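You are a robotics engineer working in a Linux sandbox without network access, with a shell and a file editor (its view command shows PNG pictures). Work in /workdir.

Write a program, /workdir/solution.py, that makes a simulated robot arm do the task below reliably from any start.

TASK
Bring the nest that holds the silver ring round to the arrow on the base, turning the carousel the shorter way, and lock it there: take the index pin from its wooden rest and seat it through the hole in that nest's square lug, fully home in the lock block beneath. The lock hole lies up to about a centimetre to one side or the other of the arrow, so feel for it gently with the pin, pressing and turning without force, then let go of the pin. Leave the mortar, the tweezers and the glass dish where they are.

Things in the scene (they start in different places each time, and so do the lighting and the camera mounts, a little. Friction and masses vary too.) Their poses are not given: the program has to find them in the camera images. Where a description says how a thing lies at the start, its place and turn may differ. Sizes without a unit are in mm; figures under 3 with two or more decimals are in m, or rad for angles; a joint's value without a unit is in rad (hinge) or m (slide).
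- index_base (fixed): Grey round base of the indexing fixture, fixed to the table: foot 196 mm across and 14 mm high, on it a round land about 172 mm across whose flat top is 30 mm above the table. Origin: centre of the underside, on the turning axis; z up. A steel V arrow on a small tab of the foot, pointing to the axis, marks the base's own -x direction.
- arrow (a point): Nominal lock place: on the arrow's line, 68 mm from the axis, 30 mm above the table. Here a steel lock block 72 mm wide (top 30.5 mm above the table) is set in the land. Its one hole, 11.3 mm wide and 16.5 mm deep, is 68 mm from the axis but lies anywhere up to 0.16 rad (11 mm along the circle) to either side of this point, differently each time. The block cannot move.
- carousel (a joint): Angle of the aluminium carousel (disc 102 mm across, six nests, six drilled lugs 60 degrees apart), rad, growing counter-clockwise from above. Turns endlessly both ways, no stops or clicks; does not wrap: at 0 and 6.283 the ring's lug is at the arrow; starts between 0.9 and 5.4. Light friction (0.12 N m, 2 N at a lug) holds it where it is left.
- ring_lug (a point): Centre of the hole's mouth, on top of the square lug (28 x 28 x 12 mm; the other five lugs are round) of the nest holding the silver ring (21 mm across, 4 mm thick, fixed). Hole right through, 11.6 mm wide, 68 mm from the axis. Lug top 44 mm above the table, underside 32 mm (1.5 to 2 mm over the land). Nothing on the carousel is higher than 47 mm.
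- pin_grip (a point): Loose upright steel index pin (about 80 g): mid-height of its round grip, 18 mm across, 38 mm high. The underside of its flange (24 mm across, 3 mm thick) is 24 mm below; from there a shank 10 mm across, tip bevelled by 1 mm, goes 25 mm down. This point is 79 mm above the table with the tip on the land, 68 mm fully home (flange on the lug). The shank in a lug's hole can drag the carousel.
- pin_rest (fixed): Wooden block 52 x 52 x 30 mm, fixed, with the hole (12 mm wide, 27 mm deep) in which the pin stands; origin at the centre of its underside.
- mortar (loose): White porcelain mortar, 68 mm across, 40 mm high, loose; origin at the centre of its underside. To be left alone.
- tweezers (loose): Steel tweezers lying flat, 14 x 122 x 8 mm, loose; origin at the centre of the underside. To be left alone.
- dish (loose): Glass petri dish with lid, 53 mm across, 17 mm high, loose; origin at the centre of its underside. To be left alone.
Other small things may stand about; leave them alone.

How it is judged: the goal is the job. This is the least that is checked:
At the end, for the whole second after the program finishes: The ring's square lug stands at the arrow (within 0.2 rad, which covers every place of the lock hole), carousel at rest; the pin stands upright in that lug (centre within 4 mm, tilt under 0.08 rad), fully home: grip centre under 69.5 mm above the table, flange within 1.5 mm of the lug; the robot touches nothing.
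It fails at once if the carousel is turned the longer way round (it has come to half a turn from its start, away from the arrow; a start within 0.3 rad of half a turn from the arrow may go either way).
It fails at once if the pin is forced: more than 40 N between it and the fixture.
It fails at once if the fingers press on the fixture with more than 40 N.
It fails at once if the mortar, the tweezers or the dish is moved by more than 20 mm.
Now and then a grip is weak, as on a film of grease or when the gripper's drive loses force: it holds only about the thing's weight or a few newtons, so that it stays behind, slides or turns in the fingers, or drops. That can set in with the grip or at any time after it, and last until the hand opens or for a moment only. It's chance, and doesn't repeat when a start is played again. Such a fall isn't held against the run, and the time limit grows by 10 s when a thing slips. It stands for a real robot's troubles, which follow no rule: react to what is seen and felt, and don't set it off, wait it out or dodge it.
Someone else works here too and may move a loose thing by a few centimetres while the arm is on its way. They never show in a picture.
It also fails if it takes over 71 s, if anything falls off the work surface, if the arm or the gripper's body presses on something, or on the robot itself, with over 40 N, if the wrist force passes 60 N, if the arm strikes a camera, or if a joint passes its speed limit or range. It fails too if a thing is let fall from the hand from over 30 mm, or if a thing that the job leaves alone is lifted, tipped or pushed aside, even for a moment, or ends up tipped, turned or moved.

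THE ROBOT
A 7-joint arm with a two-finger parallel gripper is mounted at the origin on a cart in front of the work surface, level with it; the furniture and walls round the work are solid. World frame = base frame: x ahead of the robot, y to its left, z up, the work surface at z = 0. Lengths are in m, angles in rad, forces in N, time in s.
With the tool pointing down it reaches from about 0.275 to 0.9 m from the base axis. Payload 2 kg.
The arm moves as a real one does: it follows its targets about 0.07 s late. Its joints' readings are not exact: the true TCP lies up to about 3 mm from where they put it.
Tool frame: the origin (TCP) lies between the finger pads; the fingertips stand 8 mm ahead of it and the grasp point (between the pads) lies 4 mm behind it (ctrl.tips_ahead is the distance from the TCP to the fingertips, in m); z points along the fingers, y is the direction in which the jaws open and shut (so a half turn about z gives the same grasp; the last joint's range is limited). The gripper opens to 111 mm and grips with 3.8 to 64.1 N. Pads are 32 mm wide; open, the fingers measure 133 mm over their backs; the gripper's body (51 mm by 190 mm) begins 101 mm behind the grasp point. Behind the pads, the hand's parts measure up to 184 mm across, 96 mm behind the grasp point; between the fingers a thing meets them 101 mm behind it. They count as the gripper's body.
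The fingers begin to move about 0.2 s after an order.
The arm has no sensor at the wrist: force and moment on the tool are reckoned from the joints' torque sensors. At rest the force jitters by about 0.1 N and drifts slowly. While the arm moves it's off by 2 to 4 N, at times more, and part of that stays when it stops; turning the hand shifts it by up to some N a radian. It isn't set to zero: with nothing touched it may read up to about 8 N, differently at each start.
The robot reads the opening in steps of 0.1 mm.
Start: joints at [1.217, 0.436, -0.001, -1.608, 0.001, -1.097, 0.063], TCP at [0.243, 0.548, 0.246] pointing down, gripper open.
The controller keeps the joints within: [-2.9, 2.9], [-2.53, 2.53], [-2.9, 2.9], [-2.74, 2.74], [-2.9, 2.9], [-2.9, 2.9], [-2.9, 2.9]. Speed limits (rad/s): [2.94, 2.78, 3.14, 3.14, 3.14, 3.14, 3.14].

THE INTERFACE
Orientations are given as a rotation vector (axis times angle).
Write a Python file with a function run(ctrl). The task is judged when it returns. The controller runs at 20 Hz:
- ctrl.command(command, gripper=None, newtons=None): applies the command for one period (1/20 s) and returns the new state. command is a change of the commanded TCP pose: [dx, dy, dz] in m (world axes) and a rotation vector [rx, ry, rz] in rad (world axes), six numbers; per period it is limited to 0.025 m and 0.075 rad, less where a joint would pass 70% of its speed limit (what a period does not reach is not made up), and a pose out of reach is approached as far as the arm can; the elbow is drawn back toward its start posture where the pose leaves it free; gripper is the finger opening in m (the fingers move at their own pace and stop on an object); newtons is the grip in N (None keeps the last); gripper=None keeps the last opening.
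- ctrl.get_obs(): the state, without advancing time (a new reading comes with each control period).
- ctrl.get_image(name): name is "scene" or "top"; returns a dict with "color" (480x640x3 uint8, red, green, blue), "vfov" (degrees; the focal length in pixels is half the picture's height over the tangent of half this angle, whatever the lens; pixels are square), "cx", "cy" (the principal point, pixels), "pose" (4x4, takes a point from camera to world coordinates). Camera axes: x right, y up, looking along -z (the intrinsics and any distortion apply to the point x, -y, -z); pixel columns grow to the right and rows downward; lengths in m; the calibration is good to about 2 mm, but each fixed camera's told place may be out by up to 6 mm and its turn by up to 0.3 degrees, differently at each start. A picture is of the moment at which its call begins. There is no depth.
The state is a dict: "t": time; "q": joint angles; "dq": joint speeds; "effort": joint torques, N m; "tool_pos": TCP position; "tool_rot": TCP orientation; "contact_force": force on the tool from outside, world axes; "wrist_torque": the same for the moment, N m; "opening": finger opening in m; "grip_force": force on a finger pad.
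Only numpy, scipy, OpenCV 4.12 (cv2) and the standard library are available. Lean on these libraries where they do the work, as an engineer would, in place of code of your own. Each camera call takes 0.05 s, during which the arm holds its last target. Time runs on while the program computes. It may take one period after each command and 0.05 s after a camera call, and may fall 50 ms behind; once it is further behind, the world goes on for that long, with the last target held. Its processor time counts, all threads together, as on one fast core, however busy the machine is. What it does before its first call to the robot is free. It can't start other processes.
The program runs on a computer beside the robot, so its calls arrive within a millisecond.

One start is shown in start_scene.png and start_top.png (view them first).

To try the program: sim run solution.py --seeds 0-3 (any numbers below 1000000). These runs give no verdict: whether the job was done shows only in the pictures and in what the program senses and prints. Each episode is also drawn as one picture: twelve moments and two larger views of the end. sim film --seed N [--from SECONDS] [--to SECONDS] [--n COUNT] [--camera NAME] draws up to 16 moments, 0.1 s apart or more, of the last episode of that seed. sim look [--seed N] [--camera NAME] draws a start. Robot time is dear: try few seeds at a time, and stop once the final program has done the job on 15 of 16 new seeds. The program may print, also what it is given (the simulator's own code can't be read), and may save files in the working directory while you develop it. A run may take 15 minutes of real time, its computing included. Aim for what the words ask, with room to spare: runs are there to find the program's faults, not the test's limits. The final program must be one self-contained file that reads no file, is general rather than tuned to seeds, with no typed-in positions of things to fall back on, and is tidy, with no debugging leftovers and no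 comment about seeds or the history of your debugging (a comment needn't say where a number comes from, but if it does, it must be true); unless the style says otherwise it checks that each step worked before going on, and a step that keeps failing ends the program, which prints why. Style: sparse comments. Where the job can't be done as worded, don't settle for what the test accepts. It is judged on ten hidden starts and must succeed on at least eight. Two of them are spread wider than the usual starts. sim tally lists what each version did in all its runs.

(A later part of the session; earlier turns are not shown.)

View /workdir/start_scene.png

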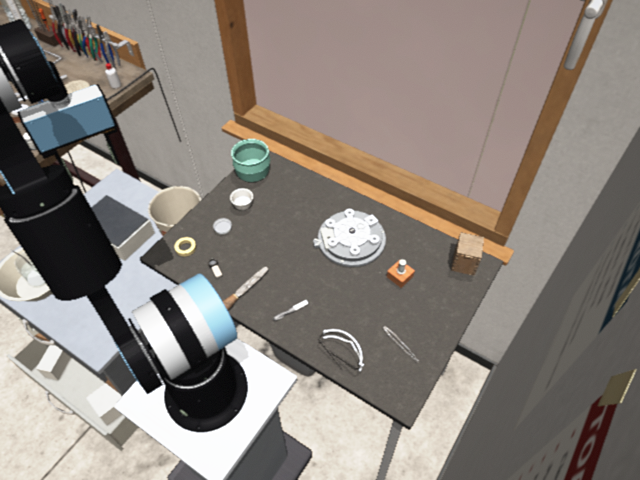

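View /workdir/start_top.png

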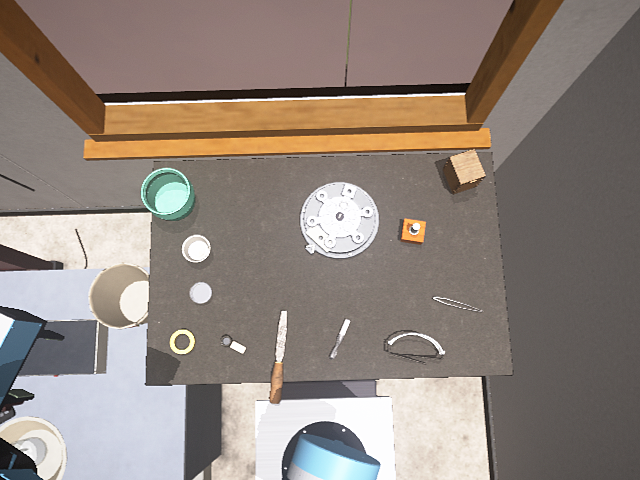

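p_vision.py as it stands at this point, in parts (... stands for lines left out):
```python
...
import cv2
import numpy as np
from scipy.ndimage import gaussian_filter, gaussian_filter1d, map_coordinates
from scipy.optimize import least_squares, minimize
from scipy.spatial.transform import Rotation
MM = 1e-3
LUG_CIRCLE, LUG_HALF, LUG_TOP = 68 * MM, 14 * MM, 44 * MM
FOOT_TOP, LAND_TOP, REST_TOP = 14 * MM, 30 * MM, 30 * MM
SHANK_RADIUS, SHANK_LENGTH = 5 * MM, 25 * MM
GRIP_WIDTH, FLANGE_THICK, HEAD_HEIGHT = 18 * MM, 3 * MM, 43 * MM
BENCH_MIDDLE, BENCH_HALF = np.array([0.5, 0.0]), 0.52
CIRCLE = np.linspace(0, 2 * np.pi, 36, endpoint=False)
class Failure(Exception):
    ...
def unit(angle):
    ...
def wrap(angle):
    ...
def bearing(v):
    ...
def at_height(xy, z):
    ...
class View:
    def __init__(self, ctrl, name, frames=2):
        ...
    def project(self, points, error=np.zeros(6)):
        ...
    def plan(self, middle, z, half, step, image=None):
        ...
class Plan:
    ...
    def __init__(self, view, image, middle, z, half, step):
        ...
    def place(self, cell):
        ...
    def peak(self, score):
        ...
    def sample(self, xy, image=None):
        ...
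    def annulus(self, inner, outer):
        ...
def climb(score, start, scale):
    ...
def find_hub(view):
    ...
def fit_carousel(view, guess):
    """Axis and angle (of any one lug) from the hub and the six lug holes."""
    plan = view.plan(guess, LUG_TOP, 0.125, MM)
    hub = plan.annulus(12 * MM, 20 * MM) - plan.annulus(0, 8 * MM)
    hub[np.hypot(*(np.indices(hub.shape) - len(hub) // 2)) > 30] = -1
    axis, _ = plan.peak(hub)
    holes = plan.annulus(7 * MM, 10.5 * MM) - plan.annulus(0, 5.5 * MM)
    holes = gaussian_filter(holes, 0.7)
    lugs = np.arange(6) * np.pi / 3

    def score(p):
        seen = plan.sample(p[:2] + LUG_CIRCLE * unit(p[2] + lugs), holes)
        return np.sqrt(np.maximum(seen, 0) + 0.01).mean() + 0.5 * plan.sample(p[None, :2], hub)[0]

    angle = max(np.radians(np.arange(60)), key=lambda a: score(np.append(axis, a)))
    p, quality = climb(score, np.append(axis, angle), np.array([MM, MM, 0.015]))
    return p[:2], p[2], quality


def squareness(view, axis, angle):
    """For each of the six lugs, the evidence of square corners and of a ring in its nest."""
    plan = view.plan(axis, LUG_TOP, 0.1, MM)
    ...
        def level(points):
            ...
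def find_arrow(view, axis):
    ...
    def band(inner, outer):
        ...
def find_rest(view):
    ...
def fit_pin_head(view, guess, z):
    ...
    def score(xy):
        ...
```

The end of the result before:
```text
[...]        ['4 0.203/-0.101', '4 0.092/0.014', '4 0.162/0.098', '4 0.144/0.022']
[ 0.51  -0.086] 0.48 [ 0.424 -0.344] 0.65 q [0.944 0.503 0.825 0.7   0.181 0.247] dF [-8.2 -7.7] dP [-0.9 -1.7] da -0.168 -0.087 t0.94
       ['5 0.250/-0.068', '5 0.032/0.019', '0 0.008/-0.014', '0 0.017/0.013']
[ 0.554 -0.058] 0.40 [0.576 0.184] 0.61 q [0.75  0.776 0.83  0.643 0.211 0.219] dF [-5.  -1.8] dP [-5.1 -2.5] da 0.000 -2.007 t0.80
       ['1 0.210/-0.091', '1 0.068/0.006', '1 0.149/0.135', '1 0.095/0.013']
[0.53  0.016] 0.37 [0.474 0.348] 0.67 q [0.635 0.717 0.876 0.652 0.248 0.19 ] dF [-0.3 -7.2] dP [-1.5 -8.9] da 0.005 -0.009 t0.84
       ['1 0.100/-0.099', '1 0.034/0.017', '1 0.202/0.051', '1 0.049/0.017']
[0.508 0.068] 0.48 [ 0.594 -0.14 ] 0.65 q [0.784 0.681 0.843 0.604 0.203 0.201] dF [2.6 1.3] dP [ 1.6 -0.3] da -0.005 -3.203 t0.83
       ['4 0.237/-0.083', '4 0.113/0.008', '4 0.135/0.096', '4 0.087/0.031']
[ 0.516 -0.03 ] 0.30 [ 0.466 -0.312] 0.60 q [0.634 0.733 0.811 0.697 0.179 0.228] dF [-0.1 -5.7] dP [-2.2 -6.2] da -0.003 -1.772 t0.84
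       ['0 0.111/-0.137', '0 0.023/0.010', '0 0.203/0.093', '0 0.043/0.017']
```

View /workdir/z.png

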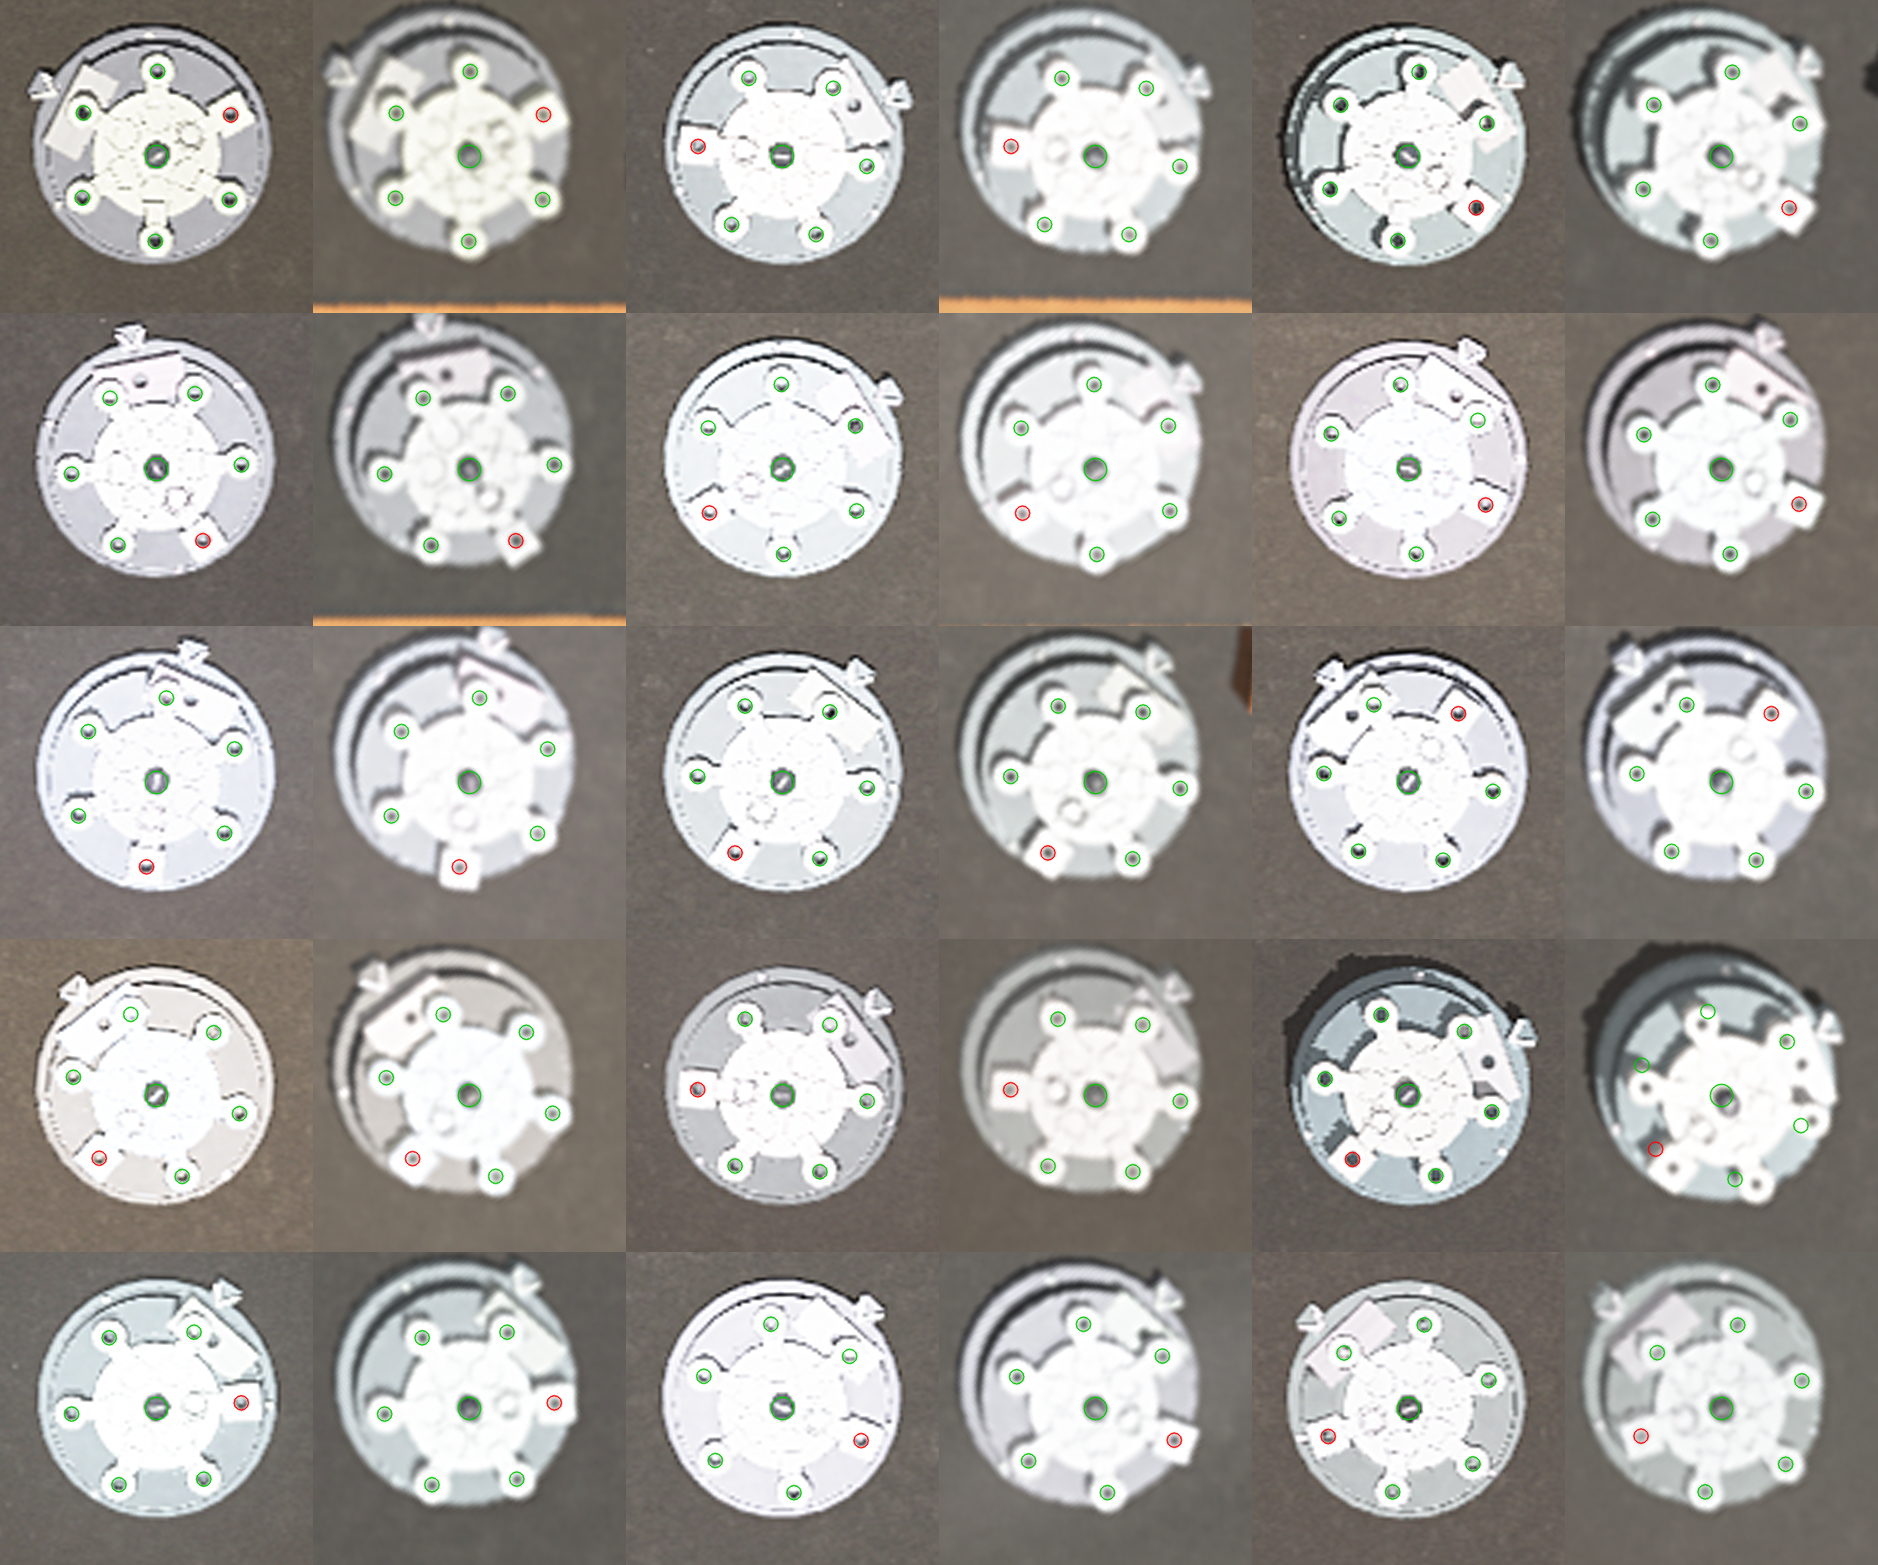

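```bash
cd /workdir; python3 - <<'E'
s=open('p_vision.py').read()
s=s.replace('''    angle = max(np.radians(np.arange(60)), key=lambda a: score(np.append(axis, a)))
    p, quality = climb(score, np.append(axis, angle), np.array([MM, MM, 0.015]))
''','''    grid = np.mgrid[-6:7, -6:7, :60].reshape(3, -1).T * [MM, MM, np.pi / 180] + np.append(axis, 0)
    p, quality = climb(score, grid[score(grid).argmax()], np.array([MM, MM, 0.015]))
''').replace('''        seen = plan.sample(p[:2] + LUG_CIRCLE * unit(p[2] + lugs), holes)
        return np.sqrt(np.maximum(seen, 0) + 0.01).mean() + 0.5 * plan.sample(p[None, :2], hub)[0]
''','''        xy = p[..., None, :2]
        seen = plan.sample(xy + LUG_CIRCLE * unit(p[..., 2:] + lugs), holes)
        return np.sqrt(np.maximum(seen, 0) + 0.01).mean(-1) + 0.5 * plan.sample(xy, hub)[..., 0]
''')
open('p_vision.py','w').write(s)
E
python3 tv.py | grep -A1 "0.51  -0.086"
cat p_vision.py > e1.py; cat >> e1.py <<'E'
import pickle
def run(ctrl):
    V=[View(ctrl,n) for n in('top','scene')]
    h,_=find_hub(V[0]); r,_=find_rest(V[0])
    F=[fit_carousel(v,h) for v in V]; P=[fit_pin_head(v,r,.073) for v in V]
    pin=(P[0][0]+P[1][0])/2; ax=(F[0][0]+F[1][0])/2
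    o=ctrl.get_obs(); cur=np.append(o['tool_pos'],0.); R0=Rotation.from_rotvec(o['tool_rot']); cur[3]=bearing(R0.as_matrix()[:,0])
    Rc=[R0]; L=[]; tag=['']; IM={}
    def step(g,**k):
        R=Rotation.from_euler('xz',[np.pi,g[3]])
        o=ctrl.command(np.r_[g[:3]-cur[:3],(R*Rc[0].inv()).as_rotvec()],**k); cur[:]=g; Rc[0]=R
        L.append((tag[0],cur.copy(),o)); return o
    def mv(g,T,name):
        tag[0]=name; a=cur.copy(); g=np.array(g,float); n=int(T*20)
        for i in range(1,n+1): s=i/n; step(a+(g-a)*(3*s*s-2*s**3))
    def wait(T,name,**k):
        tag[0]=name
        for i in range(int(T*20)): step(cur.copy(),**k)
    def shot(n): IM[n]=[ctrl.get_image(c) for c in('top','scene')]
    wait(.1,'w',gripper=.05)
    mv([*pin,.14,0],2.5,'go'); wait(.6,'w'); shot('above'); mv([*pin,.046,0],1.2,'down'); wait(.6,'w')
    wait(1.5,'close',gripper=0,newtons=4); shot('grip')
    wait(.7,'open',gripper=.04)
    mv([*pin,.14,0],1,'up'); mv([*(ax+[.068,0]),.14,0],1.5,'go'); wait(.6,'w',gripper=0,newtons=20); shot('far')
    for rot in(0,1):
        tag[0]='arc%d'%rot
        for i in range(1,81): a=(np.pi*(3*(i/80)**2-2*(i/80)**3)); a=a*.8 if rot==0 else (np.pi-a)*.8; step(np.r_[ax+.068*unit(a),.14,(a-.8*np.pi)*rot*.9])
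        wait(.6,'w')
    mv([*(ax+[-.14,0]),.02,0],2.5,'go'); wait(.6,'w'); f0=L[-1][2]['contact_force'].copy()
    tag[0]='slow'
    for d in([.00025,0,0,0],[-.00025,0,0,0],[0,.00025,0,0],[0,-.00025,0,0]):
        tag[0]='slow'
        for i in range(12): step(cur+d)
        wait(.3,'w')
    tag[0]='press'
    for i in range(80):
        o=step(cur+[0,0,-.00025,0])
        if o['contact_force'][2]-f0[2]>10: break
    wait(.6,'w'); mv(cur+[0,0,.02,0],1,'up')
    pickle.dump((L,IM,F,P),open('e1.pkl','wb'))
E
sim run e1.py --seeds 3; cat > l1.py <<'E'
import pickle,numpy as np,cv2
np.set_printoptions(precision=2,suppress=True,linewidth=200,floatmode='fixed',sign=' ')
L,IM,F,P=pickle.load(open('e1.pkl','rb'))
for i,(t,c,o) in enumerate(L):
    if i%{'go':6,'arc0':5,'arc1':5,'up':5,'w':4,'down':4,'open':2,'slow':2,'press':2}.get(t,1)==0: print('%.2f'%o['t'],t,c[:3]*1e3,(o['tool_pos']-c[:3])*1e3,o['contact_force'],o['wrist_torque'],'%.1f %.1f'%(o['opening']*1e3,o['grip_force']))
cv2.imwrite('z.png',np.vstack([np.hstack([i['color'][...,::-1] for i in v]) for v in IM.values()]))
print(L[200][2]['q'])
E
python3 l1.py
```

View /workdir/z.png

```text
[ 0.51  -0.086] 0.48 [ 0.424 -0.344] 0.65 q [0.944 0.689 0.825 0.7   0.182 0.214] dF [-1.6 -1.9] dP [-0.9 -1.7] da -0.003 0.000 t0.89
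       ['5 0.250/-0.069', '5 0.037/0.019', '5 0.160/0.056', '5 0.070/0.014']
seed 3: ran (32.87 s, 0.57 s of it while the program computed)
  peaks (forces smoothed over 0.04 s; joint_speed as a share of its limit): {'wrist_N': 15.02, 'joint_speed': 0.36}
seed 3 drawn, picture: /workdir/pics/film_17_3.png
1 run
0.82 w [ 243.19  547.99  245.76] [-0.00  0.00  0.00] [ 1.65  0.46  1.39] [ 0.09 -0.13 -0.04] 111.1 0.0
1.12 go [ 248.81  540.50  242.80] [-3.22  4.32  1.46] [ 1.67  0.99  0.61] [ 0.09 -0.11 -0.05] 79.8 0.0
1.42 go [ 268.06  514.84  232.66] [-4.58  6.72  3.24] [ 1.83  0.79  0.18] [ 0.05 -0.10 -0.04] 50.1 0.0
1.72 go [ 297.03  476.23  217.40] [-6.03  8.73  4.13] [ 0.35  0.30  0.56] [ 0.04 -0.01  0.01] 50.0 0.0
2.02 go [ 331.54  430.23  199.21] [-6.71  9.95  5.52] [ 1.88 -0.13 -0.05] [-0.03 -0.11 -0.04] 50.0 0.0
2.32 go [ 367.45  382.37  180.30] [-6.72  9.73  4.57] [ 1.24 -1.11  0.13] [-0.07 -0.07 -0.05] 50.0 0.0
2.62 go [ 400.58  338.21  162.84] [-5.79  8.49  3.91] [ 1.01 -0.24  0.25] [-0.02 -0.08 -0.01] 50.0 0.0
2.92 go [ 426.77  303.31  149.05] [-4.09  6.17  2.94] [ 1.86 -1.47  0.08] [-0.11 -0.14 -0.06] 50.0 0.0
3.22 go [ 441.86  283.19  141.10] [-1.33  2.31  1.71] [ 2.38 -2.20  0.46] [-0.14 -0.17 -0.06] 50.0 0.0
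3.42 w [ 443.94  280.42  140.00] [ 0.33 -0.08  0.41] [ 1.35 -2.17  0.04] [-0.14 -0.09 -0.07] 50.0 0.0
3.62 w [ 443.94  280.42  140.00] [-0.35  0.96  0.07] [ 1.36 -1.97 -0.14] [-0.13 -0.08 -0.08] 50.0 0.0
3.82 w [ 443.94  280.42  140.00] [ 0.06  0.72  0.73] [ 1.19 -1.98 -0.05] [-0.12 -0.06 -0.07] 50.0 0.0
4.12 down [ 443.94  280.42  139.52] [ 0.29  0.40  1.24] [ 0.96 -1.81  0.06] [-0.11 -0.06 -0.07] 50.0 0.0
4.32 down [ 443.94  280.42  129.46] [ 0.71  1.22  6.64] [ 0.94 -1.53  0.75] [-0.10 -0.06 -0.05] 50.0 0.0
4.52 down [ 443.94  280.42  110.26] [ 0.43  0.40  7.55] [ 0.67 -1.82  1.60] [-0.13 -0.11 -0.07] 50.0 0.0
4.72 down [ 443.94  280.42   87.14] [ 0.21  0.03  7.31] [ 0.96 -0.89  0.82] [-0.06 -0.09 -0.03] 50.0 0.0
4.92 down [ 443.94  280.42   65.32] [ 0.09  0.15  6.35] [ 1.18 -1.27  0.46] [-0.09 -0.11 -0.04] 50.0 0.0
5.12 down [ 443.94  280.42   50.04] [-0.01  0.16  3.79] [ 2.61 -1.63  0.09] [-0.10 -0.19 -0.04] 50.0 0.0
5.32 w [ 443.94  280.42   46.00] [-0.23  0.36  0.18] [ 2.15 -0.90 -0.43] [-0.05 -0.14 -0.01] 50.0 0.0
5.52 w [ 443.94  280.42   46.00] [ 0.12  0.46  0.38] [ 2.34 -0.75 -0.34] [-0.05 -0.14 -0.02] 50.0 0.0
5.72 w [ 443.94  280.42   46.00] [ 0.22  0.53  0.76] [ 2.52 -0.92 -0.32] [-0.05 -0.14 -0.00] 50.0 0.0
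5.92 close [ 443.94  280.42   46.00] [ 0.22  0.44  0.70] [ 2.58 -0.95 -0.46] [-0.06 -0.15 -0.02] 50.0 0.0
5.97 close [ 443.94  280.42   46.00] [ 0.22  0.42  0.69] [ 2.61 -0.79 -0.38] [-0.05 -0.14 -0.01] 50.0 0.0
6.02 close [ 443.94  280.42   46.00] [ 0.22  0.42  0.70] [ 2.61 -0.79 -0.50] [-0.05 -0.14 -0.01] 50.0 0.0
6.07 close [ 443.94  280.42   46.00] [ 0.23  0.43  0.70] [ 2.46 -0.85 -0.45] [-0.05 -0.14 -0.01] 50.0 0.0
6.12 close [ 443.94  280.42   46.00] [ 0.23  0.42  0.70] [ 2.51 -0.91 -0.36] [-0.05 -0.15 -0.02] 43.7 0.0
6.17 close [ 443.94  280.42   46.00] [ 0.23  0.42  0.71] [ 2.59 -0.77 -0.41] [-0.05 -0.16 -0.01] 32.1 0.0
6.22 close [ 443.94  280.42   46.00] [ 0.86  1.55  0.87] [ 1.19  7.78  5.56] [ 2.03  0.14  0.00] 22.8 4.4
6.27 close [ 443.94  280.42   46.00] [ 1.06  2.95  1.00] [ 1.31  7.13  4.95] [ 1.90  0.10 -0.01] 19.6 4.2
6.32 close [ 443.94  280.42   46.00] [ 0.85  3.53  1.07] [ 1.90  3.85  1.40] [ 1.22 -0.05 -0.02] 18.7 4.0
6.37 close [ 443.94  280.42   46.00] [ 1.02  3.51  1.14] [ 2.00  4.11  0.79] [ 1.29  0.00 -0.01] 18.7 4.0
6.42 close [ 443.94  280.42   46.00] [ 1.11  3.44  1.14] [ 1.72  4.72  1.71] [ 1.42  0.05 -0.01] 18.8 4.1
6.47 close [ 443.94  280.42   46.00] [ 1.12  3.43  1.13] [ 1.59  4.77  2.25] [ 1.41  0.08 -0.01] 18.8 4.1
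6.52 close [ 443.94  280.42   46.00] [ 1.11  3.43  1.12] [ 1.57  4.63  2.33] [ 1.40  0.05 -0.01] 18.8 4.1
6.57 close [ 443.94  280.42   46.00] [ 1.10  3.43  1.13] [ 1.80  4.82  2.16] [ 1.41  0.01 -0.02] 18.8 4.1
6.62 close [ 443.94  280.42   46.00] [ 1.08  3.42  1.14] [ 1.93  4.83  2.01] [ 1.43 -0.01 -0.01] 18.8 4.1
6.67 close [ 443.94  280.42   46.00] [ 1.06  3.41  1.14] [ 2.02  4.82  2.09] [ 1.42 -0.01 -0.01] 18.8 4.1
6.72 close [ 443.94  280.42   46.00] [ 1.06  3.41  1.14] [ 1.79  4.82  1.94] [ 1.41  0.01 -0.00] 18.8 4.1
6.77 close [ 443.94  280.42   46.00] [ 1.06  3.41  1.14] [ 1.87  4.85  2.08] [ 1.42  0.00 -0.02] 18.8 4.1
6.82 close [ 443.94  280.42   46.00] [ 1.06  3.41  1.14] [ 1.85  4.77  2.18] [ 1.42  0.00 -0.00] 18.8 4.1
6.87 close [ 443.94  280.42   46.00] [ 1.06  3.40  1.14] [ 1.85  4.87  2.05] [ 1.42 -0.00 -0.01] 18.8 4.1
6.92 close [ 443.94  280.42   46.00] [ 1.06  3.41  1.14] [ 1.93  4.80  1.97] [ 1.41  0.01 -0.01] 18.8 4.1
6.97 close [ 443.94  280.42   46.00] [ 1.06  3.41  1.14] [ 1.90  4.82  2.16] [ 1.41  0.01 -0.01] 18.8 4.1
7.02 close [ 443.94  280.42   46.00] [ 1.06  3.41  1.14] [ 1.80  4.86  2.13] [ 1.42 -0.01 -0.01] 18.8 4.1
7.07 close [ 443.94  280.42   46.00] [ 1.06  3.40  1.14] [ 1.76  4.76  2.15] [ 1.42  0.00 -0.01] 18.8 4.1
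7.12 close [ 443.94  280.42   46.00] [ 1.06  3.40  1.14] [ 1.83  4.86  2.08] [ 1.41  0.01 -0.01] 18.8 4.1
7.17 close [ 443.94  280.42   46.00] [ 1.06  3.40  1.14] [ 1.84  4.75  2.10] [ 1.41 -0.00 -0.01] 18.8 4.1
7.22 close [ 443.94  280.42   46.00] [ 1.06  3.40  1.15] [ 1.86  4.66  1.95] [ 1.41 -0.00 -0.01] 18.8 4.1
7.27 close [ 443.94  280.42   46.00] [ 1.06  3.40  1.14] [ 1.88  4.81  2.12] [ 1.42  0.00 -0.01] 18.8 4.1
7.32 close [ 443.94  280.42   46.00] [ 1.06  3.40  1.14] [ 1.79  4.83  2.01] [ 1.41  0.01 -0.02] 18.8 4.1
7.37 close [ 443.94  280.42   46.00] [ 1.07  3.40  1.15] [ 1.84  4.83  2.13] [ 1.41  0.01 -0.02] 18.8 4.1
7.52 open [ 443.94  280.42   46.00] [ 1.06  3.40  1.15] [ 1.83  4.80  1.85] [ 1.43  0.02 -0.03] 18.8 4.1
7.62 open [ 443.94  280.42   46.00] [ 1.07  3.40  1.14] [ 1.84  4.64  2.35] [ 1.40  0.01 -0.02] 18.8 4.1
7.72 open [ 443.94  280.42   46.00] [ 0.88  2.38  1.03] [ 2.85 -0.99  0.41] [-0.05 -0.21 -0.02] 25.0 0.0
7.82 open [ 443.94  280.42   46.00] [ 0.21  0.43  0.63] [ 2.40 -1.19 -0.05] [-0.08 -0.13 -0.02] 38.1 0.0
7.92 open [ 443.94  280.42   46.00] [ 0.44 -0.14  0.59] [ 2.52 -1.31 -0.19] [-0.09 -0.16 -0.03] 39.8 0.0
8.02 open [ 443.94  280.42   46.00] [ 0.48  0.15  0.65] [ 2.43 -1.16  0.00] [-0.07 -0.16 -0.02] 40.0 0.0
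8.12 open [ 443.94  280.42   46.00] [ 0.38  0.37  0.71] [ 2.41 -1.39 -0.00] [-0.08 -0.15 -0.03] 40.0 0.0
8.27 up [ 443.94  280.42   48.63] [ 0.06  0.24 -1.59] [ 2.79 -1.20 -0.49] [-0.07 -0.17 -0.03] 40.0 0.0
8.52 up [ 443.94  280.42   72.48] [-0.72  0.03 -7.64] [ 1.84 -1.23 -1.93] [-0.06 -0.05 -0.04] 40.0 0.0
8.77 up [ 443.94  280.42  106.91] [ 0.50  0.65 -6.60] [ 1.71 -0.78 -0.66] [-0.05 -0.08 -0.01] 40.0 0.0
9.02 up [ 443.94  280.42  134.29] [ 0.64  0.82 -3.13] [ 2.25 -1.17 -0.12] [-0.06 -0.11 -0.02] 40.0 0.0
9.42 go [ 460.11  261.06  140.00] [-7.72 10.06  1.07] [ 0.52 -0.44 -0.28] [-0.01 -0.00 -0.04] 40.0 0.0
9.72 go [ 510.45  200.78  140.00] [-12.13  14.91   1.00] [ 1.42 -1.32  0.69] [-0.08 -0.10 -0.05] 40.0 0.0
10.02 go [ 574.76  123.78  140.00] [-12.98  14.95   1.00] [ 1.84 -0.46  0.69] [-0.05 -0.15 -0.02] 40.0 0.0
10.32 go [ 632.09   55.14  140.00] [-9.79  9.67  0.48] [ 1.50 -1.68 -0.50] [-0.10 -0.09 -0.03] 40.0 0.0
10.62 go [ 661.48   19.95  140.00] [-2.45  0.29 -0.31] [ 1.89 -1.83 -0.12] [-0.13 -0.15 -0.02] 40.0 0.0
10.82 w [ 662.19   19.10  140.00] [ 0.26 -0.15 -0.02] [ 1.83 -1.52 -0.40] [-0.09 -0.10 -0.04] 40.0 0.0
11.02 w [ 662.19   19.10  140.00] [ 0.17  2.00  0.90] [ 1.88 -1.55 -0.08] [-0.09 -0.12 -0.05] 9.3 0.0
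11.22 w [ 662.19   19.10  140.00] [ 0.01  1.52  0.76] [ 1.84 -1.77 -0.12] [-0.12 -0.12 -0.06] 0.5 0.0
11.62 arc0 [ 662.16   21.02  140.00] [ 0.14 -0.52  0.68] [ 1.54 -1.56 -0.39] [-0.08 -0.09 -0.04] 0.5 0.0
11.87 arc0 [ 661.79   26.43  140.00] [ 0.39 -2.19  0.71] [ 1.70 -2.03 -0.78] [-0.11 -0.07 -0.06] 0.5 0.0
12.12 arc0 [ 660.37   34.73  140.00] [ 0.71 -1.85  0.68] [ 2.07 -1.83 -0.50] [-0.12 -0.11 -0.06] 0.5 0.0
12.37 arc0 [ 657.01   45.12  140.00] [ 1.24 -2.15  0.68] [ 1.90 -2.39 -0.23] [-0.14 -0.11 -0.08] 0.5 0.0
12.62 arc0 [ 650.96   56.53  140.00] [ 1.94 -2.26  0.69] [ 2.49 -1.56 -0.99] [-0.09 -0.10 -0.04] 0.5 0.0
12.87 arc0 [ 641.80   67.65  140.00] [ 2.72 -1.80  0.67] [ 1.44 -1.39  0.12] [-0.08 -0.10 -0.04] 0.5 0.0
13.12 arc0 [ 629.65   77.12  140.00] [ 3.43 -1.04  0.68] [ 1.82 -1.67 -0.41] [-0.10 -0.11 -0.06] 0.5 0.0
13.37 arc0 [ 615.20   83.77  140.00] [ 3.83 -0.75  0.75] [ 2.59 -1.41 -1.00] [-0.08 -0.13 -0.03] 0.5 0.0
13.62 arc0 [ 599.61   86.88  140.00] [ 3.97  0.07  0.76] [ 2.89 -1.07 -0.82] [-0.05 -0.15 -0.01] 0.5 0.0
13.87 arc0 [ 584.21   86.36  140.00] [ 3.81  0.87  0.78] [ 2.50 -1.08 -0.05] [-0.06 -0.16 -0.02] 0.5 0.0
14.12 arc0 [ 570.26   82.75  140.00] [ 3.38  1.48  0.78] [ 1.99 -0.39 -0.09] [-0.03 -0.12 -0.00] 0.5 0.0
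14.37 arc0 [ 558.66   77.08  140.00] [ 2.72  2.20  0.76] [ 2.51 -1.21 -0.33] [-0.07 -0.14 -0.03] 0.5 0.0
14.62 arc0 [ 549.84   70.64  140.00] [ 2.03  2.46  0.75] [ 1.25 -1.13 -0.55] [-0.07 -0.04 -0.04] 0.5 0.0
14.87 arc0 [ 543.80   64.76  140.00] [ 1.46  1.68  0.72] [ 1.24 -1.20 -0.43] [-0.07 -0.06 -0.04] 0.5 0.0
15.12 arc0 [ 540.33   60.60  140.00] [ 0.88  1.15  0.72] [ 1.20 -1.73 -0.58] [-0.11 -0.05 -0.05] 0.5 0.0
15.37 arc0 [ 539.18   59.07  140.00] [ 0.33  0.48  0.72] [ 1.41 -1.51  0.12] [-0.09 -0.09 -0.04] 0.5 0.0
15.52 w [ 539.18   59.07  140.00] [ 0.26  0.36  0.71] [ 1.51 -1.47 -0.06] [-0.09 -0.08 -0.05] 0.5 0.0
15.72 w [ 539.18   59.07  140.00] [ 0.25  0.22  0.73] [ 1.68 -1.52 -0.11] [-0.08 -0.10 -0.03] 0.5 0.0
15.92 w [ 539.18   59.07  140.00] [ 0.23  0.09  0.74] [ 1.74 -1.48  0.02] [-0.10 -0.11 -0.04] 0.5 0.0
16.12 arc1 [ 539.59   59.63  140.00] [-0.29 -0.43  0.78] [ 1.50 -1.71  0.10] [-0.12 -0.10 -0.06] 0.5 0.0
16.37 arc1 [ 542.12   62.84  140.00] [-0.39 -0.73  1.32] [ 1.20 -2.36  0.50] [-0.15 -0.09 -0.08] 0.5 0.0
16.62 arc1 [ 547.10   68.15  140.00] [-1.20 -0.90  0.75] [ 0.80 -1.92 -0.15] [-0.12 -0.05 -0.06] 0.5 0.0
16.87 arc1 [ 554.79   74.52  140.00] [-1.89 -0.96  0.81] [ 0.08 -2.24 -0.50] [-0.14  0.02 -0.08] 0.5 0.0
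17.12 arc1 [ 565.30   80.66  140.00] [-2.61 -0.66  0.79] [ 1.78 -2.10  0.94] [-0.15 -0.14 -0.02] 0.5 0.0
17.37 arc1 [ 578.40   85.24  140.00] [-3.22 -0.05  0.75] [ 0.43 -1.70  0.83] [-0.13 -0.05 -0.03] 0.5 0.0
17.62 arc1 [ 593.35   87.09  140.00] [-3.59  0.81  0.71] [ 0.98 -2.11  0.20] [-0.14 -0.07 -0.01] 0.5 0.0
17.87 arc1 [ 609.03   85.46  140.00] [-3.64  1.76  0.63] [ 0.55 -1.35 -0.31] [-0.07 -0.04 -0.00] 0.5 0.0
18.12 arc1 [ 624.09   80.17  140.00] [-3.41  3.01  0.56] [ 0.39 -3.08  0.73] [-0.22 -0.04  0.00] 0.5 0.0
18.37 arc1 [ 637.27   71.71  140.00] [-2.91  4.56  0.48] [ 1.23 -2.71  0.39] [-0.18 -0.09  0.07] 0.5 0.0
18.62 arc1 [ 647.67   61.09  140.00] [-2.13  4.88  0.43] [ 0.73 -1.51 -0.27] [-0.08 -0.05  0.04] 0.5 0.0
18.87 arc1 [ 654.95   49.63  140.00] [-1.32  4.89  0.40] [-0.64 -1.19  0.18] [-0.07  0.03 -0.01] 0.5 0.0
19.12 arc1 [ 659.31   38.69  140.00] [-0.62  4.58  0.40] [-0.93 -1.63  0.24] [-0.10  0.05  0.01] 0.5 0.0
19.37 arc1 [ 661.40   29.44  140.00] [-0.13  3.84  0.47] [-1.34 -1.90  0.69] [-0.13  0.11  0.01] 0.5 0.0
19.62 arc1 [ 662.09   22.79  140.00] [ 0.05  2.35  0.10] [-0.77 -2.34 -0.06] [-0.15  0.04  0.05] 0.5 0.0
19.87 arc1 [ 662.19   19.41  140.00] [ 0.18  1.41  0.11] [-0.07 -1.18  0.79] [-0.09  0.02  0.03] 0.5 0.0
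20.12 w [ 662.19   19.10  140.00] [ 0.27  0.51  0.82] [-0.40 -0.61  0.79] [-0.06  0.04  0.01] 0.5 0.0
20.32 w [ 662.19   19.10  140.00] [ 0.24  0.50  0.76] [-0.56 -0.66  0.76] [-0.06  0.06  0.01] 0.5 0.0
20.52 w [ 662.19   19.10  140.00] [ 0.23  0.44  0.71] [-0.61 -0.56  0.76] [-0.05  0.06  0.00] 0.5 0.0
20.62 go [ 661.94   19.10  139.86] [ 0.47  0.43  0.84] [-0.45 -0.59  0.80] [-0.06  0.06  0.01] 0.5 0.0
20.92 go [ 651.10   19.10  133.60] [ 3.59  0.56  2.35] [ 0.59 -1.48  0.39] [-0.09 -0.05  0.06] 0.5 0.0
21.22 go [ 627.32   19.10  119.88] [ 5.94  0.57  4.03] [-0.37 -2.19  1.03] [-0.17  0.05  0.03] 0.5 0.0
21.52 go [ 594.91   19.10  101.19] [ 7.37  0.57  5.06] [ 1.46 -2.26  0.61] [-0.18 -0.08  0.07] 0.5 0.0
21.82 go [ 558.19   19.10   80.00] [ 7.90  0.51  5.53] [ 1.52 -2.17  1.49] [-0.20 -0.10  0.05] 0.5 0.0
22.12 go [ 521.47   19.10   58.81] [ 7.54  0.40  5.40] [ 1.28 -3.42 -0.46] [-0.19 -0.07 -0.03] 0.5 0.0
22.42 go [ 489.06   19.10   40.12] [ 6.24  0.31  4.66] [ 1.11 -1.61  0.73] [-0.12 -0.09 -0.02] 0.5 0.0
22.72 go [ 465.28   19.10   26.40] [ 4.09  0.27  3.54] [ 2.30 -1.66  0.60] [-0.12 -0.16 -0.04] 0.5 0.0
23.02 go [ 454.44   19.10   20.14] [ 1.76  0.57  2.55] [ 3.48 -1.62  0.13] [-0.11 -0.21 -0.03] 0.5 0.0
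23.12 w [ 454.19   19.10   20.00] [ 0.48  0.21  1.68] [ 3.37 -1.38  0.17] [-0.11 -0.23 -0.02] 0.5 0.0
23.32 w [ 454.19   19.10   20.00] [ 0.05  0.42  0.89] [ 3.78 -1.09  0.48] [-0.07 -0.26 -0.01] 0.5 0.0
23.52 w [ 454.19   19.10   20.00] [ 0.23  0.59  0.75] [ 3.53 -1.28  0.21] [-0.09 -0.23 -0.01] 0.5 0.0
23.72 slow [ 454.44   19.10   20.00] [ 0.10  0.50  0.73] [ 3.33 -1.12  0.20] [-0.08 -0.22 -0.01] 0.5 0.0
23.82 slow [ 454.94   19.10   20.00] [ 0.26  0.56  0.75] [ 3.10 -1.03  0.31] [-0.08 -0.20 -0.02] 0.5 0.0
23.92 slow [ 455.44   19.10   20.00] [ 0.26  0.53  0.73] [ 2.76 -1.12  0.52] [-0.08 -0.18 -0.02] 0.5 0.0
24.02 slow [ 455.94   19.10   20.00] [ 0.11  0.47  0.69] [ 2.80 -1.10  0.57] [-0.08 -0.19 -0.02] 0.5 0.0
24.12 slow [ 456.44   19.10   20.00] [ 0.03  0.44  0.69] [ 2.77 -1.02  0.36] [-0.07 -0.20 -0.02] 0.5 0.0
24.22 slow [ 456.94   19.10   20.00] [-0.00  0.43  0.70] [ 2.30 -1.06  0.39] [-0.06 -0.17 -0.02] 0.5 0.0
24.32 w [ 457.19   19.10   20.00] [ 0.22  0.43  0.71] [ 2.40 -0.85  0.55] [-0.06 -0.17 -0.01] 0.5 0.0
24.52 w [ 457.19   19.10   20.00] [ 0.19  0.41  0.69] [ 2.37 -0.82  0.55] [-0.05 -0.17 -0.01] 0.5 0.0
24.62 slow [ 456.94   19.10   20.00] [ 0.46  0.43  0.73] [ 2.44 -0.79  0.60] [-0.06 -0.18 -0.01] 0.5 0.0
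24.72 slow [ 456.44   19.10   20.00] [ 0.49  0.41  0.70] [ 2.37 -0.84  0.38] [-0.06 -0.16 -0.01] 0.5 0.0
24.82 slow [ 455.94   19.10   20.00] [ 0.23  0.36  0.70] [ 2.35 -0.90  0.28] [-0.06 -0.16 -0.01] 0.5 0.0
24.92 slow [ 455.44   19.10   20.00] [ 0.12  0.34  0.73] [ 2.30 -0.82  0.24] [-0.05 -0.16 -0.01] 0.5 0.0
25.02 slow [ 454.94   19.10   20.00] [ 0.25  0.38  0.73] [ 2.32 -0.55  0.20] [-0.04 -0.16 -0.01] 0.5 0.0
25.12 slow [ 454.44   19.10   20.00] [ 0.37  0.40  0.72] [ 2.32 -0.46  0.16] [-0.04 -0.16  0.00] 0.5 0.0
25.32 w [ 454.19   19.10   20.00] [ 0.15  0.42  0.74] [ 2.39 -0.59  0.19] [-0.03 -0.16 -0.01] 0.5 0.0
25.52 slow [ 454.19   19.35   20.00] [ 0.49  0.22  0.69] [ 2.29 -0.64  0.24] [-0.05 -0.15 -0.01] 0.5 0.0
25.62 slow [ 454.19   19.85   20.00] [ 0.59  0.05  0.69] [ 2.39 -0.76  0.08] [-0.04 -0.15 -0.00] 0.5 0.0
25.72 slow [ 454.19   20.35   20.00] [ 0.46  0.14  0.71] [ 2.28 -1.03  0.50] [-0.06 -0.15 -0.01] 0.5 0.0
25.82 slow [ 454.19   20.85   20.00] [ 0.37  0.20  0.71] [ 2.29 -0.90  0.25] [-0.06 -0.16 -0.01] 0.5 0.0
25.92 slow [ 454.19   21.35   20.00] [ 0.32  0.20  0.71] [ 2.24 -1.03  0.47] [-0.08 -0.17 -0.03] 0.5 0.0
26.02 slow [ 454.19   21.85   20.00] [ 0.29  0.17  0.71] [ 2.23 -1.08  0.13] [-0.07 -0.15 -0.02] 0.5 0.0
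26.12 w [ 454.19   22.10   20.00] [ 0.27  0.38  0.71] [ 2.21 -0.94  0.13] [-0.05 -0.15 -0.03] 0.5 0.0
26.32 w [ 454.19   22.10   20.00] [ 0.24  0.45  0.71] [ 2.37 -0.91  0.15] [-0.06 -0.14 -0.01] 0.5 0.0
26.42 slow [ 454.19   21.85   20.00] [ 0.24  0.61  0.71] [ 2.35 -0.80 -0.04] [-0.05 -0.15 -0.01] 0.5 0.0
26.52 slow [ 454.19   21.35   20.00] [ 0.24  0.79  0.71] [ 2.27 -0.57 -0.02] [-0.04 -0.14  0.00] 0.5 0.0
26.62 slow [ 454.19   20.85   20.00] [ 0.23  0.71  0.71] [ 2.44 -0.54  0.23] [-0.04 -0.16  0.01] 0.5 0.0
26.72 slow [ 454.19   20.35   20.00] [ 0.23  0.65  0.71] [ 2.44 -0.62  0.06] [-0.04 -0.15 -0.02] 0.5 0.0
26.82 slow [ 454.19   19.85   20.00] [ 0.23  0.66  0.71] [ 2.36 -0.74 -0.06] [-0.05 -0.14 -0.02] 0.5 0.0
26.92 slow [ 454.19   19.35   20.00] [ 0.23  0.69  0.71] [ 2.47 -0.81  0.06] [-0.05 -0.17 -0.01] 0.5 0.0
27.12 w [ 454.19   19.10   20.00] [ 0.23  0.30  0.71] [ 2.47 -0.70  0.19] [-0.04 -0.17  0.00] 0.5 0.0
27.32 press [ 454.19   19.10   19.75] [ 0.24  0.48  0.95] [ 2.39 -0.91  0.17] [-0.05 -0.15 -0.02] 0.5 0.0
27.42 press [ 454.19   19.10   19.25] [ 0.08  0.47  1.14] [ 2.36 -0.97  0.06] [-0.06 -0.15 -0.02] 0.5 0.0
27.52 press [ 454.19   19.10   18.75] [-0.24  0.41  1.02] [ 1.98 -0.88 -0.21] [-0.05 -0.13 -0.02] 0.5 0.0
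27.62 press [ 454.19   19.10   18.25] [-0.10  0.40  0.94] [ 2.21 -1.14 -0.25] [-0.06 -0.14 -0.02] 0.5 0.0
27.72 press [ 454.19   19.10   17.75] [ 0.02  0.40  0.95] [ 2.18 -1.40 -0.22] [-0.08 -0.14 -0.03] 0.5 0.0
27.82 press [ 454.19   19.10   17.25] [ 0.11  0.41  0.99] [ 1.94 -1.54 -0.09] [-0.10 -0.11 -0.05] 0.5 0.0
27.92 press [ 454.19   19.10   16.75] [ 0.16  0.42  1.01] [ 2.02 -1.77  0.05] [-0.12 -0.13 -0.06] 0.5 0.0
28.02 press [ 454.19   19.10   16.25] [ 0.19  0.42  1.01] [ 2.00 -2.01  0.15] [-0.12 -0.13 -0.05] 0.5 0.0
28.12 press [ 454.19   19.10   15.75] [ 0.20  0.42  1.01] [ 1.69 -1.90 -0.02] [-0.12 -0.12 -0.06] 0.5 0.0
28.22 press [ 454.19   19.10   15.25] [ 0.21  0.42  1.01] [ 1.81 -1.84  0.29] [-0.12 -0.13 -0.05] 0.5 0.0
28.32 press [ 454.19   19.10   14.75] [ 0.22  0.42  1.01] [ 2.05 -2.05 -0.02] [-0.13 -0.13 -0.06] 0.5 0.0
28.42 press [ 454.19   19.10   14.25] [ 0.22  0.43  1.01] [ 2.12 -1.86  0.13] [-0.12 -0.13 -0.06] 0.5 0.0
28.52 press [ 454.19   19.10   13.75] [ 0.22  0.42  1.01] [ 2.13 -1.80  0.25] [-0.12 -0.15 -0.06] 0.5 0.0
28.62 press [ 454.19   19.10   13.25] [ 0.23  0.42  1.01] [ 2.21 -1.68  0.01] [-0.12 -0.14 -0.05] 0.5 0.0
28.72 press [ 454.19   19.10   12.75] [ 0.23  0.42  1.01] [ 2.13 -1.61  0.05] [-0.10 -0.15 -0.05] 0.5 0.0
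28.82 press [ 454.19   19.10   12.25] [ 0.23  0.43  1.01] [ 2.17 -1.36  0.05] [-0.09 -0.14 -0.04] 0.5 0.0
28.92 press [ 454.19   19.10   11.75] [ 0.23  0.42  1.01] [ 2.26 -1.65 -0.16] [-0.11 -0.15 -0.04] 0.5 0.0
29.02 press [ 454.19   19.10   11.25] [ 0.23  0.42  1.01] [ 2.43 -1.60  0.07] [-0.10 -0.15 -0.04] 0.5 0.0
29.12 press [ 454.19   19.10   10.75] [ 0.23  0.43  1.01] [ 2.33 -1.52  0.12] [-0.10 -0.15 -0.04] 0.5 0.0
29.22 press [ 454.19   19.10   10.25] [ 0.23  0.42  1.01] [ 2.36 -1.39  0.06] [-0.09 -0.15 -0.03] 0.5 0.0
29.32 press [ 454.19   19.10    9.75] [ 0.23  0.42  1.01] [ 1.85 -1.32  0.22] [-0.09 -0.12 -0.03] 0.5 0.0
29.42 press [ 454.19   19.10    9.25] [ 0.23  0.42  1.01] [ 2.20 -1.37  0.44] [-0.09 -0.16 -0.03] 0.5 0.0
29.52 press [ 454.19   19.10    8.75] [ 0.23  0.42  1.01] [ 2.40 -1.39  0.29] [-0.09 -0.17 -0.03] 0.5 0.0
29.62 press [ 454.19   19.10    8.25] [ 0.22  0.42  1.01] [ 2.48 -1.10  0.51] [-0.08 -0.18 -0.03] 0.5 0.0
29.72 press [ 454.19   19.10    7.75] [ 0.23  0.42  1.01] [ 2.66 -1.21  0.65] [-0.09 -0.19 -0.03] 0.5 0.0
29.82 press [ 454.19   19.10    7.25] [ 0.22  0.42  1.01] [ 2.53 -1.07  0.73] [-0.08 -0.19 -0.02] 0.5 0.0
29.92 press [ 454.19   19.10    6.75] [ 0.22  0.42  1.01] [ 2.61 -1.17  0.98] [-0.08 -0.21 -0.02] 0.5 0.0
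30.12 w [ 454.19   19.10    6.50] [ 0.23  0.42  1.19] [ 0.70 -0.29 12.10] [ 0.18  0.32 -0.02] 0.5 5.5
30.32 w [ 454.19   19.10    6.50] [ 0.23  0.43  1.19] [ 0.11 -0.21 13.19] [ 0.21  0.43 -0.02] 0.5 6.1
30.52 w [ 454.19   19.10    6.50] [ 0.23  0.43  1.19] [-0.02 -0.08 13.17] [ 0.21  0.46 -0.01] 0.5 6.1
30.62 up [ 454.19   19.10    6.64] [ 0.23  0.43  1.05] [ 0.11 -0.13 12.44] [ 0.21  0.43 -0.01] 0.5 5.8
30.87 up [ 454.19   19.10   10.82] [-0.20  0.30 -1.95] [ 2.48 -1.24  0.51] [-0.09 -0.19 -0.04] 0.5 0.0
31.12 up [ 454.19   19.10   17.99] [ 0.33  0.41 -1.15] [ 2.46 -1.45  0.06] [-0.10 -0.18 -0.02] 0.5 0.0
31.37 up [ 454.19   19.10   24.42] [ 0.38  0.45 -0.39] [ 2.11 -1.42 -0.44] [-0.09 -0.12 -0.03] 0.5 0.0
[ 0.10  0.65 -0.02 -1.54  0.02 -0.96  0.07]
```

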